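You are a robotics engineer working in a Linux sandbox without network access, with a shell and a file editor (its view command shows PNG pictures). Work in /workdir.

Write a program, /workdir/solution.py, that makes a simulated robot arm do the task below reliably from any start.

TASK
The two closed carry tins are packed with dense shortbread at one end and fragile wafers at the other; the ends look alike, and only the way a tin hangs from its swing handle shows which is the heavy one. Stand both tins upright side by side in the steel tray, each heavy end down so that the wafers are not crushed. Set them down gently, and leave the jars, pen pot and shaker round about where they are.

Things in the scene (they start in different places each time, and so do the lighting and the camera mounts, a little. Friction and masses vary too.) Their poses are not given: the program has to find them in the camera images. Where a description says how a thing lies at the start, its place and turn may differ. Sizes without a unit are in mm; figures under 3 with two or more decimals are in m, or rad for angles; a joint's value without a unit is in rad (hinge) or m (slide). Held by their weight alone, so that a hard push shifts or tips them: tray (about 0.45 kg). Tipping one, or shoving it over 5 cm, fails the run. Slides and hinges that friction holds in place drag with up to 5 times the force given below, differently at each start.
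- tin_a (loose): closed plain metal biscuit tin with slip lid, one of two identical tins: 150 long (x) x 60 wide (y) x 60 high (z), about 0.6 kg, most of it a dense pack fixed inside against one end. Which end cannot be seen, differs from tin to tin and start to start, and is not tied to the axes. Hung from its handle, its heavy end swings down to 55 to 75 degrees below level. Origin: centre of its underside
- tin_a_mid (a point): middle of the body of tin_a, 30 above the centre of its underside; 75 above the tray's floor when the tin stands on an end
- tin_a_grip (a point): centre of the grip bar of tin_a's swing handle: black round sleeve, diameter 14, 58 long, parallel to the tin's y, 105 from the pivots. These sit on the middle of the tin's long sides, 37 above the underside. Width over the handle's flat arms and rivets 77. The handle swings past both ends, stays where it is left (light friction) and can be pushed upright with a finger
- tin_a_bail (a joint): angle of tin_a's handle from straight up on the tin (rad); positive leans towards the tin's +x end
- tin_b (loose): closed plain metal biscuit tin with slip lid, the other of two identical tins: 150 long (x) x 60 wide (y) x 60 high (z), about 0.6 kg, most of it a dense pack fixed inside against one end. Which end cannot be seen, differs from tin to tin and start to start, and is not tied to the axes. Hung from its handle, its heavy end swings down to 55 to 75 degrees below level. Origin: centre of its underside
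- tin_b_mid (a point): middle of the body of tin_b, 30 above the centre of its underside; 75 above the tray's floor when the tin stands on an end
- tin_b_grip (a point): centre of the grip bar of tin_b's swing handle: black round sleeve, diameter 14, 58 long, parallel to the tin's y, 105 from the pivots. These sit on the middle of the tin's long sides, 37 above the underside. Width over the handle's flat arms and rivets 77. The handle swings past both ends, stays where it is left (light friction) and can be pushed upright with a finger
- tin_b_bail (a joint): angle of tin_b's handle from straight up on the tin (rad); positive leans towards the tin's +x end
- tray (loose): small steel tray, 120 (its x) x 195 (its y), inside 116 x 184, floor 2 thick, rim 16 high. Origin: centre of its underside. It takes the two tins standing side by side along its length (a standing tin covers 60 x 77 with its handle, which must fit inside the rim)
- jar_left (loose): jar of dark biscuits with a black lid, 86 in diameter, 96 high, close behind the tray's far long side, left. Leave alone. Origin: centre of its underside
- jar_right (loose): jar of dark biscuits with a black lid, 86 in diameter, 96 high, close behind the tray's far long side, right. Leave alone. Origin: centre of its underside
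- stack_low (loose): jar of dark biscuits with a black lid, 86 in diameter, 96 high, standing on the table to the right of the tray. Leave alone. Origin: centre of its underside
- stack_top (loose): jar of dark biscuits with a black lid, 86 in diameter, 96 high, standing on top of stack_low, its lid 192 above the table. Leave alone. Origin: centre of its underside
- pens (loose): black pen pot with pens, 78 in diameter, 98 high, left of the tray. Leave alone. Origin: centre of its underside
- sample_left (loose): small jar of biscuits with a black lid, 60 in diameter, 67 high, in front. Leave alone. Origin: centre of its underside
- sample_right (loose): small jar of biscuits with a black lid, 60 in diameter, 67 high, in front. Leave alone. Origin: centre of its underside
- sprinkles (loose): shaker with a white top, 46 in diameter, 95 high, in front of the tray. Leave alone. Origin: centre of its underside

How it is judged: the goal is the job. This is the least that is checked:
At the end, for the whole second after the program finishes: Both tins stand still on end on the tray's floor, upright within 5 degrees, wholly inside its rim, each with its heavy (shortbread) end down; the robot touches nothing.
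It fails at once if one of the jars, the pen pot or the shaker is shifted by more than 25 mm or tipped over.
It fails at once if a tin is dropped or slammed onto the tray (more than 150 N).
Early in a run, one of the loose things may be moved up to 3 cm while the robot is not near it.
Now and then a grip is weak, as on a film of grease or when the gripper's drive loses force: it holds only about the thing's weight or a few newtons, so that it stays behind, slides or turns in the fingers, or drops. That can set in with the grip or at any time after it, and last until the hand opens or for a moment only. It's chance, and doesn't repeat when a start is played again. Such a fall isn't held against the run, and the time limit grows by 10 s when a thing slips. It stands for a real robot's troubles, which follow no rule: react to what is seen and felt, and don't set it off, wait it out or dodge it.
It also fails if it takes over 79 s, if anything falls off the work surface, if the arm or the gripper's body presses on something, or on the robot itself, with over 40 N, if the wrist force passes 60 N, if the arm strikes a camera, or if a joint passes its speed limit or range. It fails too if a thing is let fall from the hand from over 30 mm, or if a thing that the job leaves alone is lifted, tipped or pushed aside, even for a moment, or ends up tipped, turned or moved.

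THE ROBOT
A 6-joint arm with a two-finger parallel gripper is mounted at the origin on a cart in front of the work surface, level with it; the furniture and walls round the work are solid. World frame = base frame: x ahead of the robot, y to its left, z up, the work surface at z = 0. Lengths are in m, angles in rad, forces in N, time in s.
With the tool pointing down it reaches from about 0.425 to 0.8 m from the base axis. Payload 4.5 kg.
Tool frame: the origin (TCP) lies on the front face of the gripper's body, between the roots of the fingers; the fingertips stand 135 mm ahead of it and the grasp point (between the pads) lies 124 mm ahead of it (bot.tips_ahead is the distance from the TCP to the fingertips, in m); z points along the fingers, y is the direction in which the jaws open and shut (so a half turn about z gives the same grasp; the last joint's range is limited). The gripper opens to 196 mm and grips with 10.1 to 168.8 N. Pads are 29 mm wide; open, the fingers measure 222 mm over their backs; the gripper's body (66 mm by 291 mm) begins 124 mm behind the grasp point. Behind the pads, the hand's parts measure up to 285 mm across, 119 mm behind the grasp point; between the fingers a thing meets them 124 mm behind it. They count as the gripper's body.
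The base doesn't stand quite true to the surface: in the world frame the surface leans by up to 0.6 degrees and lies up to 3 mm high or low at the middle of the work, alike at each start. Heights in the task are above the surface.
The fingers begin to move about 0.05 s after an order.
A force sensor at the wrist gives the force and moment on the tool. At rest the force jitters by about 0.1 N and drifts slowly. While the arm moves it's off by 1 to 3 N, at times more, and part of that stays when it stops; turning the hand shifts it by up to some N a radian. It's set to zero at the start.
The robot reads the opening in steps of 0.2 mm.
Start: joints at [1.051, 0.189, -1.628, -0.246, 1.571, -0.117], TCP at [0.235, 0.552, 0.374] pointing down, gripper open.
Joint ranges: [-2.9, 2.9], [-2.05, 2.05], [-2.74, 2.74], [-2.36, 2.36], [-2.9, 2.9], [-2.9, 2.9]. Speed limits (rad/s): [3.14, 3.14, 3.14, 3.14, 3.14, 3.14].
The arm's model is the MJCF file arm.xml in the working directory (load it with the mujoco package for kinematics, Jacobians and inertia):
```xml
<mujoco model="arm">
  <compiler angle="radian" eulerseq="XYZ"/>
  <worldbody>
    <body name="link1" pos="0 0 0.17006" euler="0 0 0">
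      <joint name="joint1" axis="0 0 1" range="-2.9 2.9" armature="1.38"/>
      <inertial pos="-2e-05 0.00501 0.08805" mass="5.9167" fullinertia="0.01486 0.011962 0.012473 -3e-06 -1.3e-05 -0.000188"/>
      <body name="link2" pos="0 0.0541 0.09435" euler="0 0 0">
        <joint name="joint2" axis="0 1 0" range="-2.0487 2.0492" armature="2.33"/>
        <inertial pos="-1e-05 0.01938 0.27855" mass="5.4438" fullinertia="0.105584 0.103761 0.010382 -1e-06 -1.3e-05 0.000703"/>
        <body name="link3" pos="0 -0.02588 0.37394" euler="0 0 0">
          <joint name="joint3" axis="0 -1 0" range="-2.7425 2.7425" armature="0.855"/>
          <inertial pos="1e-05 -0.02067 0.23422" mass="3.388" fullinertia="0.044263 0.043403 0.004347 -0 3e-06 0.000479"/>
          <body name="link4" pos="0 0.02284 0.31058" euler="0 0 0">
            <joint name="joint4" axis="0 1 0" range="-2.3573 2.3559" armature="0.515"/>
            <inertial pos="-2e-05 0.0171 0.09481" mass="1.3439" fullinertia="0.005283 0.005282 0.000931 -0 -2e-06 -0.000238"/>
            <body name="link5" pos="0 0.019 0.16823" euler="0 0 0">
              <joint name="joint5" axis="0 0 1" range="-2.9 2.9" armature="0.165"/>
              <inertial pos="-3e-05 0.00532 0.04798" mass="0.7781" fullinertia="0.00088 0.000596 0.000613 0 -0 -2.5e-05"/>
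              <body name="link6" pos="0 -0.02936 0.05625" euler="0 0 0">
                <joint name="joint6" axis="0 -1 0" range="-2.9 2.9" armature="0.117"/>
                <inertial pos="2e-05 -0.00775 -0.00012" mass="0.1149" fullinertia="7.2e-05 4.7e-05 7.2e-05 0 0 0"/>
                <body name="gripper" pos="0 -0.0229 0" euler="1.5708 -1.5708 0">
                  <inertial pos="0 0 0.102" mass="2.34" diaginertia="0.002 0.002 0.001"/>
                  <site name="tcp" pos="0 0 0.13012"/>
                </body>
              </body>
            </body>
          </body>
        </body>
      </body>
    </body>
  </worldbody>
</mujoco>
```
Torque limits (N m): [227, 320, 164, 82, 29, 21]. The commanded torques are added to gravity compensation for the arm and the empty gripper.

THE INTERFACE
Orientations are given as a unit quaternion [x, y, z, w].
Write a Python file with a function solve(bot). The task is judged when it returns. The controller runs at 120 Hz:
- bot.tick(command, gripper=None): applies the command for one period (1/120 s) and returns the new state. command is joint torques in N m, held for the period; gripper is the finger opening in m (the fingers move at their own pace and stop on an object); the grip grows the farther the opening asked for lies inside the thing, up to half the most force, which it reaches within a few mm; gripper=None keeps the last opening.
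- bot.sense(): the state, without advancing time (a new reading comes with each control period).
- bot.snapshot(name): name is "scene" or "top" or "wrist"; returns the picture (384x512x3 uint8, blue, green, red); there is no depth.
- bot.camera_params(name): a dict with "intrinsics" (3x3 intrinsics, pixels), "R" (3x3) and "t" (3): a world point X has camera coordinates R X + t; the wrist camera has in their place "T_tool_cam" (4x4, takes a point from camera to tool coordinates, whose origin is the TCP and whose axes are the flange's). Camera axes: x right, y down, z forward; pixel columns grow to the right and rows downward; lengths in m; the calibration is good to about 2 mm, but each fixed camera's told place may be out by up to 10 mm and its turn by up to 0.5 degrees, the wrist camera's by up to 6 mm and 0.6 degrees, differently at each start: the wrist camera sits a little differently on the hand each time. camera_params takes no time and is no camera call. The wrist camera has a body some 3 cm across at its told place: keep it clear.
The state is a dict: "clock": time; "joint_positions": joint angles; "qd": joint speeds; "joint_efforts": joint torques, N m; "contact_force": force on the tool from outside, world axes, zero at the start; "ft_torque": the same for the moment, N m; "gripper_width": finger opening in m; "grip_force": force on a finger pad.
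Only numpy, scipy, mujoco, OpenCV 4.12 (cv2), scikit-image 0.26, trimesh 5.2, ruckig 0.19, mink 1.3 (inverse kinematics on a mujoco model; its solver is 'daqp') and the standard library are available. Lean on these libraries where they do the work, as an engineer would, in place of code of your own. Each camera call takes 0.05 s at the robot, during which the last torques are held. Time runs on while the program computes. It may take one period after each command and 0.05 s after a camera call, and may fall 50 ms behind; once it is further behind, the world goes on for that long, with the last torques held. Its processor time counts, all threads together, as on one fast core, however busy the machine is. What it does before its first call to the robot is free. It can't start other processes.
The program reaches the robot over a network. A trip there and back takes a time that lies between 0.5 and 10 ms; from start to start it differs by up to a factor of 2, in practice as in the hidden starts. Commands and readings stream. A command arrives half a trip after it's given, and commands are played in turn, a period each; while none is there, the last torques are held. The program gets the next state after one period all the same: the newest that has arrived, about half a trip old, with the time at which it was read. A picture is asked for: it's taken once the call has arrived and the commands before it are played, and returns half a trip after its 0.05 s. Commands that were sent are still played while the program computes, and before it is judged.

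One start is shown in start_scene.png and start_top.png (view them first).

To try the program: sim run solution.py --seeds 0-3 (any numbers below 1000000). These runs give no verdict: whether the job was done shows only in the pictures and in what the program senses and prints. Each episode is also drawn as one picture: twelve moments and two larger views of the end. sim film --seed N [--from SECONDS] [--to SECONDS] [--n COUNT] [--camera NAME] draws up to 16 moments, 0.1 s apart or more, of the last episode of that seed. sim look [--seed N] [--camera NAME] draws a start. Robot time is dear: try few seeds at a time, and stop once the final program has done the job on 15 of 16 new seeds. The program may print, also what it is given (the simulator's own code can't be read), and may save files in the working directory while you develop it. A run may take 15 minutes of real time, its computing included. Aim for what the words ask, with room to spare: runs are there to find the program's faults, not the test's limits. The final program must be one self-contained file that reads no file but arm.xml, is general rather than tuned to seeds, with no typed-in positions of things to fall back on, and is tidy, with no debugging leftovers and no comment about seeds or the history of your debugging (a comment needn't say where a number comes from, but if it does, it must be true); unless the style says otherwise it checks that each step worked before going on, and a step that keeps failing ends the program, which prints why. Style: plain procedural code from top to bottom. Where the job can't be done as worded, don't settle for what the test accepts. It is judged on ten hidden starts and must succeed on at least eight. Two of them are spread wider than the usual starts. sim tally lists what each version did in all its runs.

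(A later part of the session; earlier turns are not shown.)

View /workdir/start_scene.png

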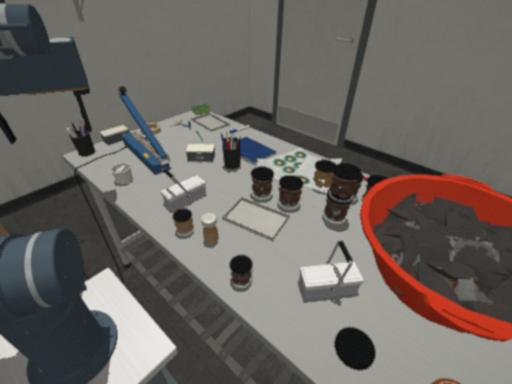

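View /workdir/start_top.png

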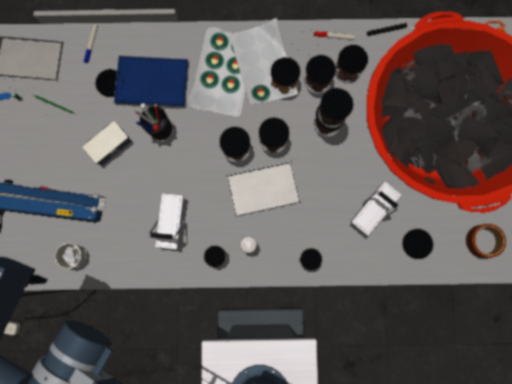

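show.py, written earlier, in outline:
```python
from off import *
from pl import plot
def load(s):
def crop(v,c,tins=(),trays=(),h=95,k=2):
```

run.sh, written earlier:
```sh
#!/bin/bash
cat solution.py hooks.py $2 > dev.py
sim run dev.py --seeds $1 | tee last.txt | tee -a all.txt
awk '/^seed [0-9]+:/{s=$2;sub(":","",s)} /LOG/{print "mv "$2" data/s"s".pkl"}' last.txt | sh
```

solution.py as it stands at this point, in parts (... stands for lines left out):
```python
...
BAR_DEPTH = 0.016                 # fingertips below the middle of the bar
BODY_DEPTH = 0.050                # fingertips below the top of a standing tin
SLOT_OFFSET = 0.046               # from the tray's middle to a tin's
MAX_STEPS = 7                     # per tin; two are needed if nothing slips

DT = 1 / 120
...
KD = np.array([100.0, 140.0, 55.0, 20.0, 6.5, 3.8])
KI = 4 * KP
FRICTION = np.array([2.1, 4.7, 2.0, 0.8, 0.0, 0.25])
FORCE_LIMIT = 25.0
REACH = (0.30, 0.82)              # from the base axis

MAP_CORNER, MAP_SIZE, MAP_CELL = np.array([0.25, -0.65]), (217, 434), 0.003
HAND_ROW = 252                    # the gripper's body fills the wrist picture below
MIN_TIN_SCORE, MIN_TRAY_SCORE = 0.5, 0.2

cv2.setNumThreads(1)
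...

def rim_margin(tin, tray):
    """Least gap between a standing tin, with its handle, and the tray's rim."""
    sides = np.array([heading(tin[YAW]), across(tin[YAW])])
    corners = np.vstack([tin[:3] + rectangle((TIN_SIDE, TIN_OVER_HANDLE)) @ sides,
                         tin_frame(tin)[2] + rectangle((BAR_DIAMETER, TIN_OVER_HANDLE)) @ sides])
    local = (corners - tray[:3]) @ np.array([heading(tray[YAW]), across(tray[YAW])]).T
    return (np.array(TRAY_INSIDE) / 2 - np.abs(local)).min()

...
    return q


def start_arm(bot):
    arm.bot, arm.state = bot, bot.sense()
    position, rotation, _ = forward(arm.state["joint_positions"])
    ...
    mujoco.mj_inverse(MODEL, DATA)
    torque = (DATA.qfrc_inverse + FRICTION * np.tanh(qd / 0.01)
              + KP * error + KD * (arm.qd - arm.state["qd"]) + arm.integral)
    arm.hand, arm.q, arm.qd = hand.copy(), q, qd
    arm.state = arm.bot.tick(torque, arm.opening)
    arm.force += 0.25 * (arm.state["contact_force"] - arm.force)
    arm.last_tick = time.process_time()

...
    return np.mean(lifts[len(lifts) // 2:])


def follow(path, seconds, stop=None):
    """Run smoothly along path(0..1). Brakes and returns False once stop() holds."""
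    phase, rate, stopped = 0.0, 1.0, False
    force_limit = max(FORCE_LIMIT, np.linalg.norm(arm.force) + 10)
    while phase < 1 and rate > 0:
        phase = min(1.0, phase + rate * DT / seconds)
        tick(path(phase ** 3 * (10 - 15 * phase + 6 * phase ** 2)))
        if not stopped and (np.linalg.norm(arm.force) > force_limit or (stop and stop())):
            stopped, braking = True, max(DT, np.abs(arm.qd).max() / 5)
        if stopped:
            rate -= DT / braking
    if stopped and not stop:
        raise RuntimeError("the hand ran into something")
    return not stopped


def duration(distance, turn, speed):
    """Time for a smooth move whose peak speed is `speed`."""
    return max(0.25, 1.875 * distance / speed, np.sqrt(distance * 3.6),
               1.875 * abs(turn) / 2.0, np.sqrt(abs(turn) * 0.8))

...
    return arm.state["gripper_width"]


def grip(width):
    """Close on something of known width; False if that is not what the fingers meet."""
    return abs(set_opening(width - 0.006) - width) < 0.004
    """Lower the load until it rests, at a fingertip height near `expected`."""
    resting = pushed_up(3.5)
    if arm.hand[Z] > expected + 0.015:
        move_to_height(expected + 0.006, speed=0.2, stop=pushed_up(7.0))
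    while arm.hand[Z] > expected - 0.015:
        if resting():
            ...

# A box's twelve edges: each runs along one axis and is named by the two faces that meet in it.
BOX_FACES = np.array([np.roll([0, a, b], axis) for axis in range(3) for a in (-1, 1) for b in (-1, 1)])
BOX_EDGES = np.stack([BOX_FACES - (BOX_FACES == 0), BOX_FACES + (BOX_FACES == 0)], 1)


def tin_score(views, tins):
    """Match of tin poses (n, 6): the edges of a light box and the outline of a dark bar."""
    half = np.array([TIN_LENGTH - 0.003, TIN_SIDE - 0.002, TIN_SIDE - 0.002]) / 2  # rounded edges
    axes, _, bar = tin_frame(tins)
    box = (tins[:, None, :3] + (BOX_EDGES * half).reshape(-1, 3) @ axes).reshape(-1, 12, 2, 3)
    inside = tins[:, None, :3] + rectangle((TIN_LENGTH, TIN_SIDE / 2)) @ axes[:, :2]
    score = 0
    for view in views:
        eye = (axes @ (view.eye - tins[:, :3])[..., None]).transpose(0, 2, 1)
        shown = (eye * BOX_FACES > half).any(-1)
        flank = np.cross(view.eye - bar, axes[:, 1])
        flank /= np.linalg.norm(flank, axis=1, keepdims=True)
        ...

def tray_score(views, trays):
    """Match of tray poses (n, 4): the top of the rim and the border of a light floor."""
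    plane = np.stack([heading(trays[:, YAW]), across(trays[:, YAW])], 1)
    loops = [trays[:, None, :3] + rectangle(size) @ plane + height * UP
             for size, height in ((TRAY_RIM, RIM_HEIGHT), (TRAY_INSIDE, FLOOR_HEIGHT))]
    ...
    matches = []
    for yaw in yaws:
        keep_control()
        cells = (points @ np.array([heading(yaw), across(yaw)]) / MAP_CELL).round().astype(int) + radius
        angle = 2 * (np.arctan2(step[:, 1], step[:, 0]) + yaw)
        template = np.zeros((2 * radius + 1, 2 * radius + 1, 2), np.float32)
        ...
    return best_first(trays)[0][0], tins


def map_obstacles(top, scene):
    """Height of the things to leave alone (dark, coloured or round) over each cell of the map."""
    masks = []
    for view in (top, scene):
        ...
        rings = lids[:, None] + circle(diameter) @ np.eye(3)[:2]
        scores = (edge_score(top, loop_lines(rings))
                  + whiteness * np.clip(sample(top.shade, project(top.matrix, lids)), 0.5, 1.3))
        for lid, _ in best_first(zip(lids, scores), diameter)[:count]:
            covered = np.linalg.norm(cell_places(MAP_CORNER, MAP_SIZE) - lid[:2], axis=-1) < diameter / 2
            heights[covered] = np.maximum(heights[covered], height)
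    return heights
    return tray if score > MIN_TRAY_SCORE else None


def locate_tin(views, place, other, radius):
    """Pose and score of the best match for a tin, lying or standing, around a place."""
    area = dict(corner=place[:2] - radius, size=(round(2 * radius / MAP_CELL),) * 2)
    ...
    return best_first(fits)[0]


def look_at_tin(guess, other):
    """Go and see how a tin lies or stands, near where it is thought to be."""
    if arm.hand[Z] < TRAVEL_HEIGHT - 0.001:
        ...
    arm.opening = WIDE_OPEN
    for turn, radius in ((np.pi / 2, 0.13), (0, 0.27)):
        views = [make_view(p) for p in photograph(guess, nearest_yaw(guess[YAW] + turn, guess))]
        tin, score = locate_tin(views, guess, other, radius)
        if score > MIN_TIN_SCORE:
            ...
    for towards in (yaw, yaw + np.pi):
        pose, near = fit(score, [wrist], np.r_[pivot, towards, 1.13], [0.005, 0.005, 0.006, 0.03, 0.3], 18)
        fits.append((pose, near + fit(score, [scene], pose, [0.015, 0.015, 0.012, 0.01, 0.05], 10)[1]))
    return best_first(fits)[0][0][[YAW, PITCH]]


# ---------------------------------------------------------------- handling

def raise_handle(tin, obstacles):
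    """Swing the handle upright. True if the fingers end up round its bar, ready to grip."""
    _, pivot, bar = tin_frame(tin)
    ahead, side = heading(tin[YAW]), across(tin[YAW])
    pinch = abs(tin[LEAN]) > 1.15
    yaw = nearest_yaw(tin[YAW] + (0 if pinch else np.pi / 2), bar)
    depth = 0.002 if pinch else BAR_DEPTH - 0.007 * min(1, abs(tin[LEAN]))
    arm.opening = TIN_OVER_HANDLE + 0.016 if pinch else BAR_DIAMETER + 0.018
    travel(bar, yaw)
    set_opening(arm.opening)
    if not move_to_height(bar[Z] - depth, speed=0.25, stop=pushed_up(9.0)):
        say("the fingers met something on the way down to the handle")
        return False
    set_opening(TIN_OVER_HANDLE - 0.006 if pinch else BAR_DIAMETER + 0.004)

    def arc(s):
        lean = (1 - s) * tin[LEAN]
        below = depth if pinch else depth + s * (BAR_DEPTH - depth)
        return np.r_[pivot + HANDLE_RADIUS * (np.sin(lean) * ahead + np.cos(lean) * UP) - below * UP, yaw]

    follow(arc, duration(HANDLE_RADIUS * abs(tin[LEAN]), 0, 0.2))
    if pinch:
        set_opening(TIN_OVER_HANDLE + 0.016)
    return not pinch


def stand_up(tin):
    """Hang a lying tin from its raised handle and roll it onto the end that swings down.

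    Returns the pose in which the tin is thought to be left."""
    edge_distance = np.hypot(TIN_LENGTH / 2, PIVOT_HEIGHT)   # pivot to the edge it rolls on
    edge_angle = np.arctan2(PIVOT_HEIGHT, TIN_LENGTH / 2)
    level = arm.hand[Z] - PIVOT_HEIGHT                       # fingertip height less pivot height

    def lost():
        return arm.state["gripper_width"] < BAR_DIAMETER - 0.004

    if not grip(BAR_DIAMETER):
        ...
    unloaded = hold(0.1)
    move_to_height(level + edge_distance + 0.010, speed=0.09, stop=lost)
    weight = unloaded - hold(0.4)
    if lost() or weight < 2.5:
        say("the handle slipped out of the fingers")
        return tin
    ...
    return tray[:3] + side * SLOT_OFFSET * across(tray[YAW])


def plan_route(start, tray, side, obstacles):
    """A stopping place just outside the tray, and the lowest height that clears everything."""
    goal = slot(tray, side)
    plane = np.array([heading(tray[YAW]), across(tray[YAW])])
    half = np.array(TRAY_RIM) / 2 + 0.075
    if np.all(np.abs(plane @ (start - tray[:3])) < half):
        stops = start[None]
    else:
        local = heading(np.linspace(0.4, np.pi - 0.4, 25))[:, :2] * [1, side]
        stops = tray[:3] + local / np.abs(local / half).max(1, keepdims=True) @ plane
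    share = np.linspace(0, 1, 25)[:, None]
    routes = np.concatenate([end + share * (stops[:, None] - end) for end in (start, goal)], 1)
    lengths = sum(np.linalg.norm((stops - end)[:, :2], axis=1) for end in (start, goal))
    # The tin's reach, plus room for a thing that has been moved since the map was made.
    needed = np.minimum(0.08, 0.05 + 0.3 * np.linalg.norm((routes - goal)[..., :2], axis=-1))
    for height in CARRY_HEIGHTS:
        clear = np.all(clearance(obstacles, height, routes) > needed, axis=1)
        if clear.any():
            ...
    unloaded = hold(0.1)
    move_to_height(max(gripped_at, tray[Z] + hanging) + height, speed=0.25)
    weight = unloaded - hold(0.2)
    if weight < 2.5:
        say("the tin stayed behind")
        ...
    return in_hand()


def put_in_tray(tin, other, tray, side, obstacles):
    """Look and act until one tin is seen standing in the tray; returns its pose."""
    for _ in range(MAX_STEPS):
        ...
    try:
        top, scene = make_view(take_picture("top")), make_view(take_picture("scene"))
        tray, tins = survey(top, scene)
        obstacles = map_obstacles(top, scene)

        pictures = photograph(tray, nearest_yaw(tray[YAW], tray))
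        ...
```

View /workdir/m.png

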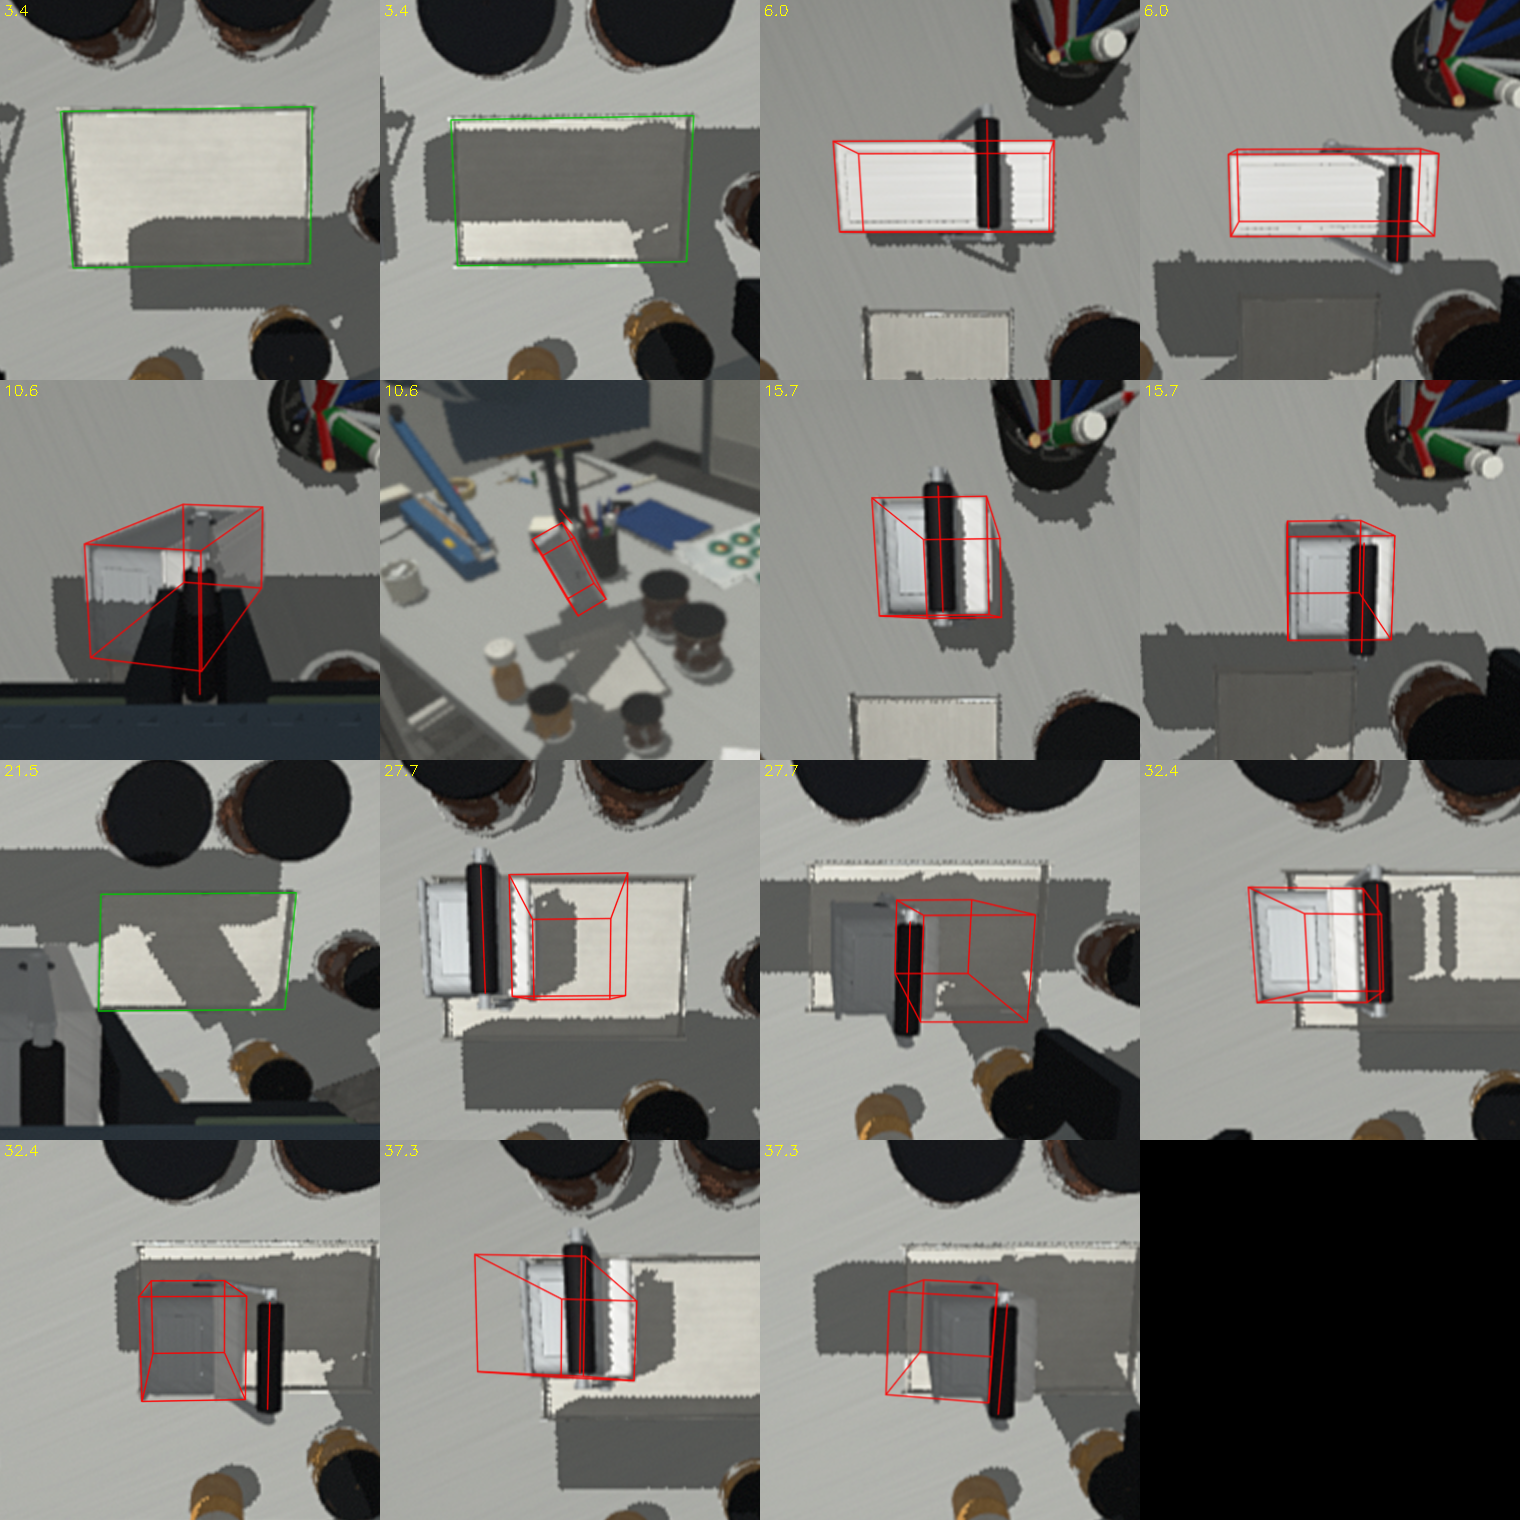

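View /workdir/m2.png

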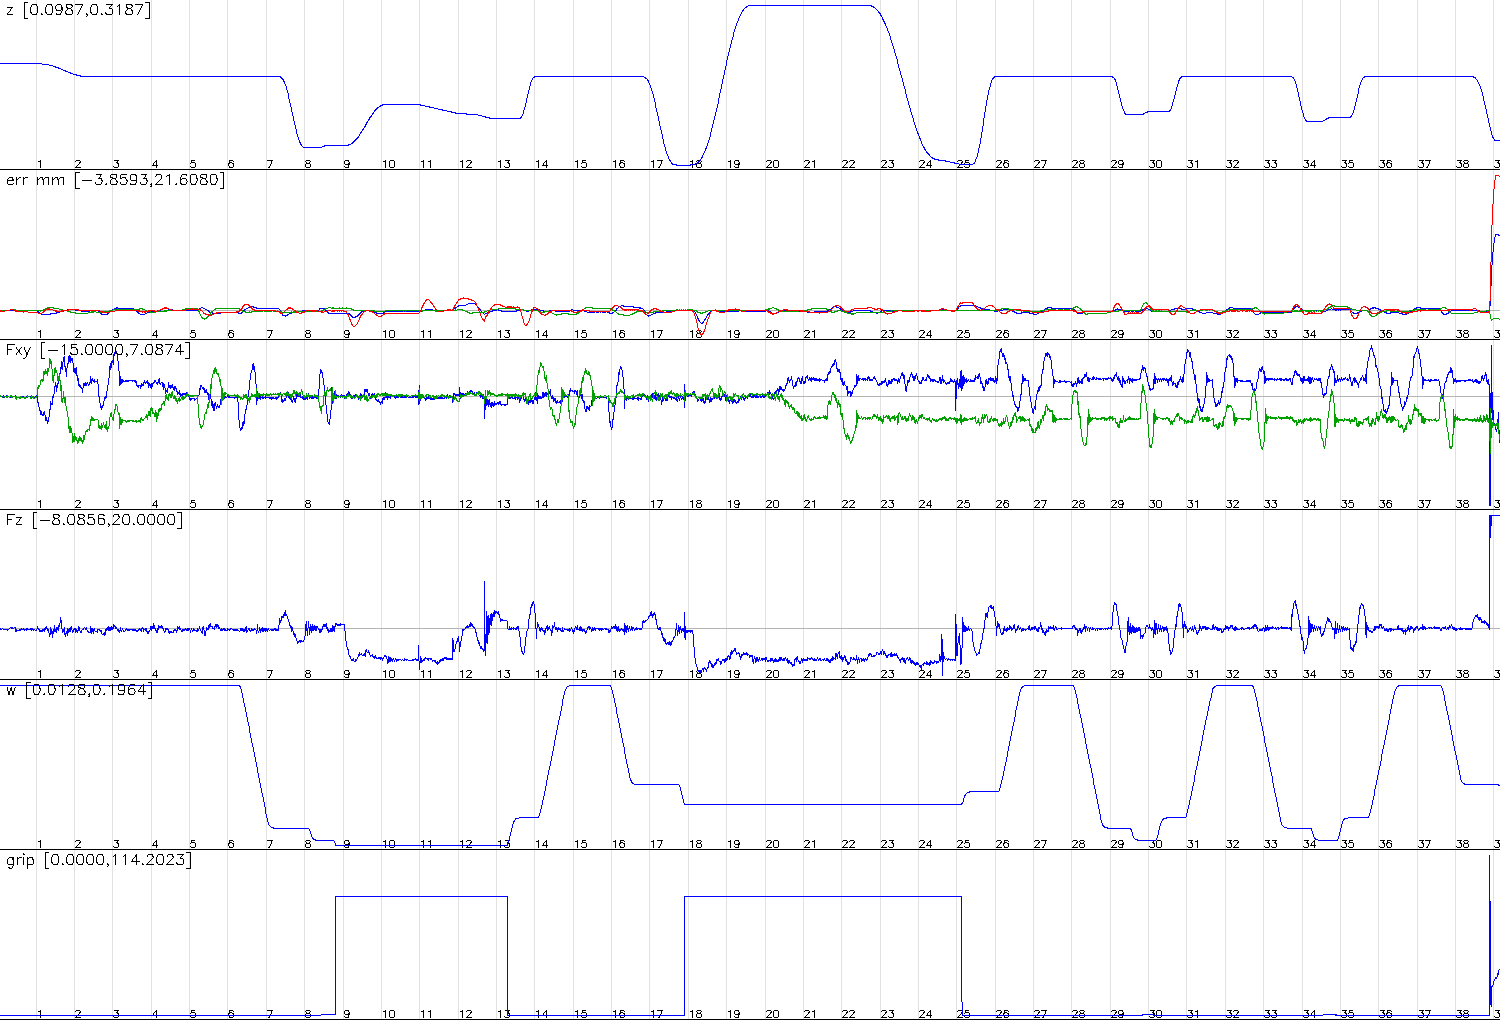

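```bash
cd /workdir; python - <<'E'
s=open('solution.py').read()
def rep(a,b):
    global s
    assert s.count(a)==1,(s.count(a),a);s=s.replace(a,b)
def sub(start,end,new):
    global s
    a=s.index(start);b=s.index(end,a);s=s[:a]+new+s[b:]
sub("def start_arm","def tick",'''def let_be():
    """Make the hand's present pose its target, so that it stops pushing."""
    position, rotation, _ = forward(arm.state["joint_positions"])
    yaw = np.arctan2(rotation[1, 0], rotation[0, 0])
    bearing = np.arctan2(position[1], position[0])
    arm.hand = np.r_[position - FINGER_LENGTH * UP, bearing + wrap(yaw - bearing, 2 * np.pi)]
    arm.q, arm.qd = inverse(arm.hand, arm.state["joint_positions"]), np.zeros(6)
    arm.integral, arm.velocity = np.zeros(6), np.zeros(3)


def start_arm(bot):
    arm.bot, arm.state = bot, bot.sense()
    arm.force, arm.opening = np.zeros(3), WIDE_OPEN
    arm.camera = np.array(bot.camera_params("wrist")["T_tool_cam"])
    arm.last_tick = time.process_time()
    let_be()


''')
rep('''    arm.hand, arm.q, arm.qd = hand.copy(), q, qd
''','''    velocity = (hand - arm.hand)[:3] / DT
    inertia = HAND_MASS * (velocity - arm.velocity) / DT
    arm.hand, arm.q, arm.qd, arm.velocity = hand.copy(), q, qd, velocity
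''')
rep('(arm.state["contact_force"] - arm.force)','(arm.state["contact_force"] + inertia - arm.force)')
rep("FORCE_LIMIT = 25.0\n","HAND_MASS = 2.34\nBUMP_FORCE = 18.0                 # a change of force that ends any move\n")
sub("def follow","def duration",'''def follow(path, seconds, stop=None):
    """Run smoothly along path(0..1); False if cut short by stop() or by a bump."""
    phase, rate, braking = 0.0, 1.0, 0.0
    before = arm.force.copy()
    while phase < 1 and rate > 0:
        phase = min(1.0, phase + rate * DT / seconds)
        tick(path(phase ** 3 * (10 - 15 * phase + 6 * phase ** 2)))
        if min(np.linalg.norm(arm.force - before), np.linalg.norm(arm.force)) > BUMP_FORCE:
            let_be()
            if stop is None:
                raise RuntimeError("the hand ran into something")
            return False
        if not braking and stop and stop():
            braking = DT / max(DT, np.linalg.norm(arm.velocity) / 2.5)
        rate -= braking
    return not braking


''')
rep('''BOX_EDGES = np.stack([BOX_FACES - (BOX_FACES == 0), BOX_FACES + (BOX_FACES == 0)], 1)
''','''BOX_EDGES = np.stack([BOX_FACES - (BOX_FACES == 0), BOX_FACES + (BOX_FACES == 0)], 1)
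# A tin also shows the seam of its lid, which runs across four faces.
TIN_FACES = np.concatenate([BOX_FACES, [[1, 0, 0], [0, 1, 0], [-1, 0, 0], [0, -1, 0]]])
TIN_EDGES = np.concatenate([BOX_EDGES, loop_lines(np.c_[rectangle((2, 2)), [0.4] * 4][None])[0]])
''')
rep("(BOX_EDGES * half).reshape(-1, 3) @ axes).reshape(-1, 12, 2, 3)","(TIN_EDGES * half).reshape(-1, 3) @ axes).reshape(len(tins), -1, 2, 3)")
rep("(eye * BOX_FACES > half)","(eye * TIN_FACES > half)")
sub("def locate_tin","def look_at_tin",'''def locate_tin(views, expected, other, radius):
    """Pose and score of the best match for a tin, lying or standing, around its expected pose."""
    def refine(guess):
        if is_standing(guess):
            return fit(tin_score, views, guess, [0.01, 0.01, 0.01, 0.08, 0.2, 0.2])
        return fit(tin_score, views, guess, [0.01, 0.01, 0.003, 0.08, 0.01, 0.15])

    area = dict(corner=expected[:2] - radius, size=(round(2 * radius / MAP_CELL),) * 2)
    rough = find_tins(views, False, 8, [other], **area) + find_tins(views, True, 16, [other], **area)
    found, found_score = best_first(refine(guess) for guess, _ in best_first(rough)[:3])[0]
    tin, score = refine(expected)
    return (found, found_score) if found_score > score else (tin, score)


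''')
rep('''    return best_first(fits)[0][0][[YAW, PITCH]]
''','''    return best_first(fits)[0][0][[YAW, PITCH]]


def slide_in_hand(view, tin):
    """How far a tin gripped by its body is seen below the pose it was gripped in."""
    lower = np.array([0, 0, 0.02, 0, 0, 0])
    fits = [fit(tin_score, [view], tin - n * lower, [0.005, 0.005, 0.01, 0.02, 0.01, 0.08], 12) for n in (-1, 0, 1, 2)]
    return tin[Z] - best_first(fits)[0][0][Z]
''')
rep("def map_obstacles(top, scene):","def map_obstacles(top, scene, tins):")
rep('''        for lid, _ in best_first(zip(lids, scores), diameter)[:count]:
''','''        for tin in tins:
            local = (lids - tin[:3]) @ tin_frame(tin)[0][:2].T
            scores[np.all(np.abs(local) < [TIN_LENGTH / 2, TIN_SIDE / 2], axis=1)] = -1
        for lid, _ in best_first(zip(lids, scores), diameter)[:count]:
''')
sub("def raise_handle","def stand_up",'''def raise_handle(tin, obstacles):
    """Swing the handle upright. True if the fingers end up round its bar, ready to grip.

    The bar is led loosely between the fingers. If it lies too low for that, or a
    thing is in the outer finger's way, it is pinched lightly by its ends instead."""
    _, pivot, bar = tin_frame(tin)
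    ahead, side = heading(tin[YAW]), across(tin[YAW])
    outer_finger = bar + 0.022 * np.sign(tin[LEAN]) * ahead
    crowded = abs(tin[LEAN]) > 0.6 and clearance(obstacles, bar[Z] - 0.018, outer_finger[None])[0] < 0.015
    pinch = crowded or abs(tin[LEAN]) > 1.15
    body = bar + np.linspace(-0.13, 0.13, 14)[:, None] * (side if pinch else ahead)
    if clearance(obstacles, bar[Z] + 0.12, body).min() < 0.02:
        raise RuntimeError("no room for the gripper above a handle")
    yaw = nearest_yaw(tin[YAW] + (0 if pinch else np.pi / 2), bar)
    depth = min(0.004, bar[Z] - 0.005) if pinch else BAR_DEPTH - 0.007 * abs(tin[LEAN])
    if not reach_down(bar - depth * UP, yaw, (TIN_OVER_HANDLE if pinch else BAR_DIAMETER) + 0.018):
        return False
    if pinch:
        while arm.state["grip_force"] < 3 and arm.opening > TIN_SIDE:
            arm.opening = min(arm.opening, TIN_OVER_HANDLE) - 0.006 * DT
            tick(arm.hand)
    else:
        set_opening(BAR_DIAMETER + 0.004)

    def arc(s):
        lean = (1 - s) * tin[LEAN]
        below = depth if pinch else depth + s * (BAR_DEPTH - depth)
        return np.r_[pivot + HANDLE_RADIUS * (np.sin(lean) * ahead + np.cos(lean) * UP) - below * UP, yaw]

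    raised = follow(arc, duration(HANDLE_RADIUS * abs(tin[LEAN]), 0, 0.2), stop=lambda: abs(arm.force[Z]) > 10)
    if pinch or not raised:
        set_opening(arm.opening + 0.02)
    return raised and not pinch


''')
rep('''def grip(width):''','''def reach_down(point, yaw, opening):
    """Bring the open fingertips down to a point from above; False if they meet something."""
    arm.opening = opening
    travel(point, yaw)
    set_opening(opening)
    move_to_height(point[Z], speed=0.18, stop=pushed_up(5.0))
    if arm.hand[Z] > point[Z] + 0.003:
        say("the fingers met something on the way down")
        return False
    return True


def grip(width):''')
rep("stop=pushed_up(7.0))","stop=resting)")
rep('''    needed = np.minimum(0.08, 0.05 + 0.3 * np.linalg.norm((routes - goal)[..., :2], axis=-1))
''','''    from_ends = np.minimum(*(np.linalg.norm((routes - end)[..., :2], axis=-1) for end in (start, goal)))
    needed = np.minimum(0.08, 0.05 + 0.4 * from_ends)
''')
sub("def plan_route","    share = np",'''def plan_route(start, tray, side, obstacles):
    """A stopping place just outside the tray, and the lowest height that clears everything."""
    goal = slot(tray, side)
    if over_tray(start, tray, 0.075):
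        stops = start[None]
    else:
        local = heading(np.linspace(0.4, np.pi - 0.4, 25))[:, :2] * [1, side]
        local /= np.abs(local / (np.array(TRAY_RIM) / 2 + 0.075)).max(1, keepdims=True)
        stops = tray[:3] + local @ level_axes(tray[YAW])
''')
rep('''def plan_route''','''def over_tray(point, tray, border):
    return np.all(np.abs(level_axes(tray[YAW]) @ (point - tray[:3])) < np.array(TRAY_RIM) / 2 + border)


def plan_route''')
rep('''def wrap(''','''def level_axes(yaw):
    return np.stack([heading(yaw), across(yaw)], -2)


def wrap(''')
rep("np.array([heading(tin[YAW]), across(tin[YAW])])","level_axes(tin[YAW])")
rep("np.array([heading(tray[YAW]), across(tray[YAW])]).T","level_axes(tray[YAW]).T")
rep("np.stack([heading(trays[:, YAW]), across(trays[:, YAW])], 1)","level_axes(trays[:, YAW])")
rep("np.array([heading(yaw), across(yaw)])","level_axes(yaw)")
sub("def carry","def put_in_tray",'''def deliver(in_hand, tray, side, obstacles):
    """Lift the gripped tin and set it down in its half of the tray; False if it slips.

    in_hand() is the tin's pose as long as it has not slipped. Updates `tray` if that has moved."""
    gripped_at = arm.hand[Z]
    waypoint, height = plan_route(arm.hand[:3], tray, side, obstacles)
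    unloaded = hold(0.1)

    def lost():
        return unloaded - arm.force[Z] < MIN_WEIGHT

    def carry_to(place):
        for _ in range(3):
            if move(np.r_[place[:2], arm.hand[Z]], nearest_yaw(tray[YAW], tray), speed=0.25, stop=lost):
                return True
            hold(0.2)
            if lost():
                break
        return False

    move_to_height(gripped_at + height, speed=0.25)
    if not carry_to(waypoint):
        return False
    view = wrist_view()
    seen = locate_tray([view], tray)
    if seen is not None and np.linalg.norm((slot(seen, side) - slot(tray, side))[:2]) > 0.006:
        say("the tray has moved")
        tray[:] = seen
    slide = slide_in_hand(view, in_hand())
    resting_at = TIN_LENGTH - BODY_DEPTH + slide
    if slide > 0.008:
        if not over_tray(arm.hand[:3], tray, 0.05) and clearance(obstacles, 0.01, arm.hand[None, :3])[0] > 0.06:
            set_down(resting_at)
            return False
        move_to_height(arm.hand[Z] + slide, speed=0.1)
    return carry_to(slot(tray, side)) and set_down(resting_at + tray[Z] + FLOOR_HEIGHT)


def carry(tin, tray, side, obstacles):
    """Take a standing tin to the tray by its body, gripping it afresh if it slides down.

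    Returns the pose in which the tin is thought to be left."""
    gripped_at = TIN_LENGTH - BODY_DEPTH
    if not reach_down(np.r_[tin[:2], gripped_at], nearest_yaw(tin[YAW] + np.pi / 2, tin), TIN_SIDE + 0.02):
        return tin
    turn = tin[YAW] - arm.hand[YAW]

    def in_hand():
        return np.r_[arm.hand[:2], tin[Z] + arm.hand[Z] - gripped_at, arm.hand[YAW] + turn, np.pi / 2, tin[LEAN]]

    for _ in range(3):
        if not grip(TIN_SIDE):
            say("missed the tin's body")
            break
        if deliver(in_hand, tray, side, obstacles):
            break
        say("the tin slipped")
        if arm.state["gripper_width"] < TIN_SIDE - 0.004:
            break
        set_opening(TIN_SIDE + 0.01)
        if not move_to_height(gripped_at, speed=0.1, stop=pushed_up(5.0)):
            break
    set_opening(TIN_SIDE + 0.014)
    return np.r_[arm.hand[:2], TIN_LENGTH / 2, in_hand()[YAW:]]


''')
rep('''obstacles)
            set_opening(TIN_SIDE + 0.014)
''','''obstacles)
''')
rep("weight < 2.5","weight < MIN_WEIGHT")
rep("MAX_STEPS = 7 ","MIN_WEIGHT = 2.5                  # with less pull on the hand, no tin hangs from it\nMAX_STEPS = 7 ")
rep("map_obstacles(top, scene)\n","map_obstacles(top, scene, tins)\n")
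rep("MIN_TIN_SCORE, MIN_TRAY_SCORE = 0.5, 0.2","MIN_TIN_SCORE, MIN_TRAY_SCORE = 0.7, 0.3")
open('solution.py','w').write(s)
E
cat > redo.py <<'E'
from show import *
bf=S.best_first
for s in sys.argv[1:]:
    D,V=load(s)
    for name,t,ids,A,r,hand in D['C']:
        if name=='locate_tin':t0=time.process_time();print(s,round(t,1),*S.locate_tin([V[i] for i in ids],*A,.13),round(time.process_time()-t0,2))
E
python redo.py 0; ./run.sh 0-2
```

```text
0 6.0 [ 0.5784  0.2223  0.0294  2.7651  0.0153 -0.3235] 1.2108738112322668 0.54
0 15.7 [0.5931 0.2165 0.0723 5.9055 1.5517 0.0019] 1.0125073290316504 0.55
0 27.7 [0.4977 0.0534 0.0818 1.192  1.6485 0.2961] 0.8243156512462055 0.57
0 32.4 [0.5153 0.0985 0.0744 4.3228 1.6362 0.3741] 1.0353860551477463 0.55
0 37.3 [ 0.512   0.0893  0.0759  4.3167  1.4578 -0.0795] 0.8565887718529193 0.56
seed 0: ran (57.21 s, 1.43 s of it while the program computed)
  peaks (forces smoothed over 0.04 s; joint_speed as a share of its limit): {'wrist_N': 9.84, 'joint_speed': 0.64}
  printed:
       [3.5-3.6] locate_tray [ 0.496   0.0521 -0.0023 -0.3874] 
       [6.0-6.7] locate_tin (array([ 0.5784,  0.2223,  0.0288,  2.7724,  0.0148, -0.3242]), np.float64(1.2027495637130847)) 
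       [11.3-11.6] look_at_hanging_tin [5.9206 1.2357] 
     11.6 s: a tin of 5.8 N hangs 71 degrees below level
       [11.6-12.8] set_down True dz -0.0022
       [16.4-16.9] locate_tin (array([0.5967, 0.2151, 0.0726, 5.9137, 1.554 , 0.0026]), np.float64(1.0085605667822883)) 
       [19.3-19.3] plan_route (array([ 0.5913,  0.1968, -0.0023]), 0.22) 
       [22.7-22.7] locate_tray [ 0.4952  0.0528 -0.0029 -0.3923] 
       [22.7-22.8] slide_in_hand 0.006700222968034242 
       [23.8-26.8] set_down True dz -0.0053
       [29.4-30.0] locate_tin (array([0.5153, 0.0957, 0.0761, 4.3226, 1.5655, 0.01  ]), np.float64(0.8694859560638899)) 
     30.0 s: a tin stands in the tray, 14 mm inside the rim
       [32.8-33.4] locate_tin (array([ 0.4639, -0.2806,  0.0305,  2.1618,  0.0084, -0.6495]), np.float64(1.3307846648592823)) 
       [38.4-38.7] look_at_hanging_tin [2.1785 1.1939] 
     38.7 s: a tin of 7.5 N hangs 68 degrees below level
       [38.7-39.8] set_down True dz -0.0019
       [43.5-44.0] locate_tin (array([ 0.4432, -0.2516,  0.0749,  2.1522,  1.5625, -0.1005]), np.float64(0.9572777360966758)) 
       [46.4-46.4] plan_route (array([ 0.4629, -0.118 , -0.0023]), 0.125) 
       [48.8-48.8] locate_tray [ 0.498   0.0534  0.001  -0.3978] 
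       [48.8-48.9] slide_in_hand 0.012736330859038136 
       [50.1-52.9] set_down True dz -0.0121
       [55.2-55.7] locate_tin (array([ 0.4768,  0.002 ,  0.0786,  1.1865,  1.6859, -0.03  ]), np.float64(0.8959239555533651)) 
     55.7 s: a tin stands in the tray, 8 mm inside the rim
     55.7 s: both tins stand in the tray
    LOG data/r_c1f10f.pkl
seed 1: ran (68.1 s, 1.63 s of it while the program computed)
  peaks (forces smoothed over 0.04 s; joint_speed as a share of its limit): {'wrist_N': 10.01, 'joint_speed': 0.43}
  printed:
       [3.9-4.0] locate_tray [ 0.5496  0.0096 -0.0007  0.3568] 
       [5.8-6.3] locate_tin (array([ 0.4776,  0.2204,  0.0301,  1.7878, -0.0031, -0.2738]), np.float64(0.9902255238427895)) 
       [11.0-11.2] look_at_hanging_tin [4.9394 1.3049] 
     11.2 s: a tin of 5.8 N hangs 75 degrees below level
       [11.2-12.4] set_down True dz -0.0009
       [16.0-16.6] locate_tin (array([0.4802, 0.209 , 0.0746, 4.93  , 1.5665, 0.0115]), np.float64(0.8608750360351163)) 
       [18.9-18.9] plan_route (array([ 0.4746,  0.163 , -0.0007]), 0.035) 
       [20.0-20.1] locate_tray [ 0.5491  0.0079 -0.0011  0.3603] 
       [20.1-20.1] slide_in_hand 0.010095643531610882 
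       [20.1-21.9] set_down True dz -0.0106
     21.9 s: the tin slipped
       [22.7-22.7] plan_route (array([0.4746, 0.163 , 0.1   ]), 0.035) 
       [23.5-23.6] locate_tray [ 0.5492  0.0074 -0.0017  0.3623] 
       [23.6-23.7] slide_in_hand 0.011561237391964657 
       [23.7-25.5] set_down True dz -0.0112
     25.5 s: the tin slipped
       [26.3-26.3] plan_route (array([0.4746, 0.163 , 0.1   ]), 0.035) 
       [27.1-27.2] locate_tray [0.5491 0.0083 0.0001 0.3546] 
       [27.2-27.3] slide_in_hand 0.008030297885203236 
       [27.3-28.8] set_down True dz -0.0067
     28.8 s: the tin slipped
       [31.8-32.4] locate_tin (array([0.4729, 0.1632, 0.0749, 5.0725, 1.5559, 0.0062]), np.float64(0.8497772322529591)) 
       [34.8-34.8] plan_route (array([ 0.4746,  0.163 , -0.0007]), 0.035) 
       [35.6-35.7] locate_tray [ 0.5489  0.008  -0.0012  0.3623] 
       [35.7-35.8] slide_in_hand 0.006474868063886544 
       [36.8-38.1] set_down True dz -0.0059
       [40.8-41.3] locate_tin (array([0.5345, 0.0528, 0.0774, 5.0708, 1.5612, 0.0065]), np.float64(0.8287973240098446)) 
     41.3 s: a tin stands in the tray, 16 mm inside the rim
       [43.6-44.1] locate_tin (array([ 0.565 , -0.259 ,  0.0321,  2.0501, -0.0094,  0.4098]), np.float64(1.1950357260607758)) 
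       [48.8-49.1] look_at_hanging_tin [5.1915 1.1157] 
     49.1 s: a tin of 6.0 N hangs 64 degrees below level
       [49.1-50.2] set_down True dz -0.0014
       [53.8-54.5] locate_tin (array([ 0.5778, -0.2841,  0.0752,  5.195 ,  1.5668,  0.0121]), np.float64(0.8619671890334433)) 
       [56.8-56.8] plan_route (array([ 0.5775, -0.1615, -0.0007]), 0.22) 
       [59.7-59.8] locate_tray [ 0.5495  0.0074 -0.003   0.361 ] 
       [59.8-59.8] slide_in_hand 0.0022197073857497807 
       [60.8-63.6] set_down True dz -0.0023
       [66.2-66.6] locate_tin (array([ 0.5661, -0.0339,  0.076 ,  5.0651,  1.5637,  0.0117]), np.float64(0.8683132345256165)) 
     66.6 s: a tin stands in the tray, 15 mm inside the rim
     66.6 s: both tins stand in the tray
    LOG data/r_817668.pkl
seed 2: stopped at 89.00 s: out of time (89.0 s, 1.96 s of it while the program computed)
  peaks (forces smoothed over 0.04 s; joint_speed as a share of its limit): {'wrist_N': 11.6, 'joint_speed': 0.64}
  printed:
       [3.7-3.8] locate_tray [ 0.5168  0.0107 -0.0007 -0.3301] 
       [6.4-7.0] locate_tin (array([ 0.4114,  0.1871,  0.0303,  0.1031, -0.0029,  0.1072]), np.float64(1.084771652626322)) 
       [11.5-11.8] look_at_hanging_tin [0.102 1.32 ] 
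     11.8 s: a tin of 6.0 N hangs 76 degrees below level
       [11.8-13.0] set_down True dz -0.0015
       [16.7-17.2] locate_tin (array([0.4227, 0.1886, 0.0733, 0.0924, 1.5701, 0.0086]), np.float64(0.9864471127781078)) 
       [19.6-19.6] plan_route (array([ 0.4435,  0.21  , -0.0007]), 0.035) 
       [21.2-21.3] locate_tray [ 0.5159  0.0098 -0.0021 -0.3318] 
       [21.3-21.4] slide_in_hand 0.013360736327112294 
       [21.4-23.4] set_down True dz -0.0133
     23.4 s: the tin slipped
       [24.2-24.2] plan_route (array([0.4435, 0.21  , 0.1   ]), 0.125) 
       [25.6-25.7] locate_tray [ 0.5168  0.0089 -0.0028 -0.3299] 
       [25.7-25.8] slide_in_hand 0.013922723589038177 
       [25.8-28.5] set_down True dz -0.0139
     28.5 s: the tin slipped
       [29.3-29.3] plan_route (array([0.4435, 0.21  , 0.1   ]), 0.125) 
       [30.8-30.9] locate_tray [ 0.5167  0.0092 -0.0021 -0.3297] 
       [30.9-31.0] slide_in_hand 0.006400205634472272 
       [32.3-34.2] set_down True dz -0.0031
       [36.8-37.4] locate_tin (array([ 0.5341,  0.0561,  0.0752,  1.2357,  1.5296, -0.0206]), np.float64(1.0073477018019992)) 
     37.4 s: a tin stands in the tray, 13 mm inside the rim
       [39.4-40.0] locate_tin (array([ 0.4694, -0.2872,  0.0326,  0.1481, -0.0043,  0.2337]), np.float64(1.127182497883437)) 
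       [44.5-44.8] look_at_hanging_tin [0.137  0.9079] 
     44.8 s: a tin of 7.2 N hangs 52 degrees below level
       [44.8-46.0] set_down True dz -0.0011
       [49.6-50.2] locate_tin (array([ 0.4672, -0.2913,  0.032 ,  0.137 ,  0.0099, -0.8174]), np.float64(1.2342067812946023)) 
       [55.5-55.8] look_at_hanging_tin [3.2678 1.2947] 
     55.8 s: a tin of 8.2 N hangs 74 degrees below level
       [55.8-57.0] set_down True dz -0.0018
       [60.6-61.1] locate_tin (array([ 0.4632, -0.2924,  0.0313,  0.1329, -0.0072, -0.9844]), np.float64(1.2123355494557921)) 
       [66.7-67.0] look_at_hanging_tin [0.1611 1.262 ] 
     67.0 s: a tin of 6.7 N hangs 72 degrees below level
       [67.0-68.1] set_down True dz -0.0018
       [71.7-72.3] locate_tin (array([ 0.4962, -0.2894,  0.0309,  0.1266,  0.0028, -1.4506]), np.float64(1.2159272051241532)) 
       [81.8-82.4] locate_tin (array([ 0.5085, -0.2892,  0.0312,  0.1369,  0.0098, -0.1213]), np.float64(1.1113322856877441)) 
       [86.9-87.1] look_at_hanging_tin [0.1283 0.9121] 
     87.1 s: a tin of 7.1 N hangs 52 degrees below level
       [87.1-88.3] set_down True dz -0.0010
    LOG data/r_6ede3a.pkl
seed 0 drawn, picture: /workdir/pics/film_7_0.png
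seed 1 drawn, picture: /workdir/pics/film_7_1.png
seed 2 drawn, picture: /workdir/pics/film_7_2.png
3 run
```

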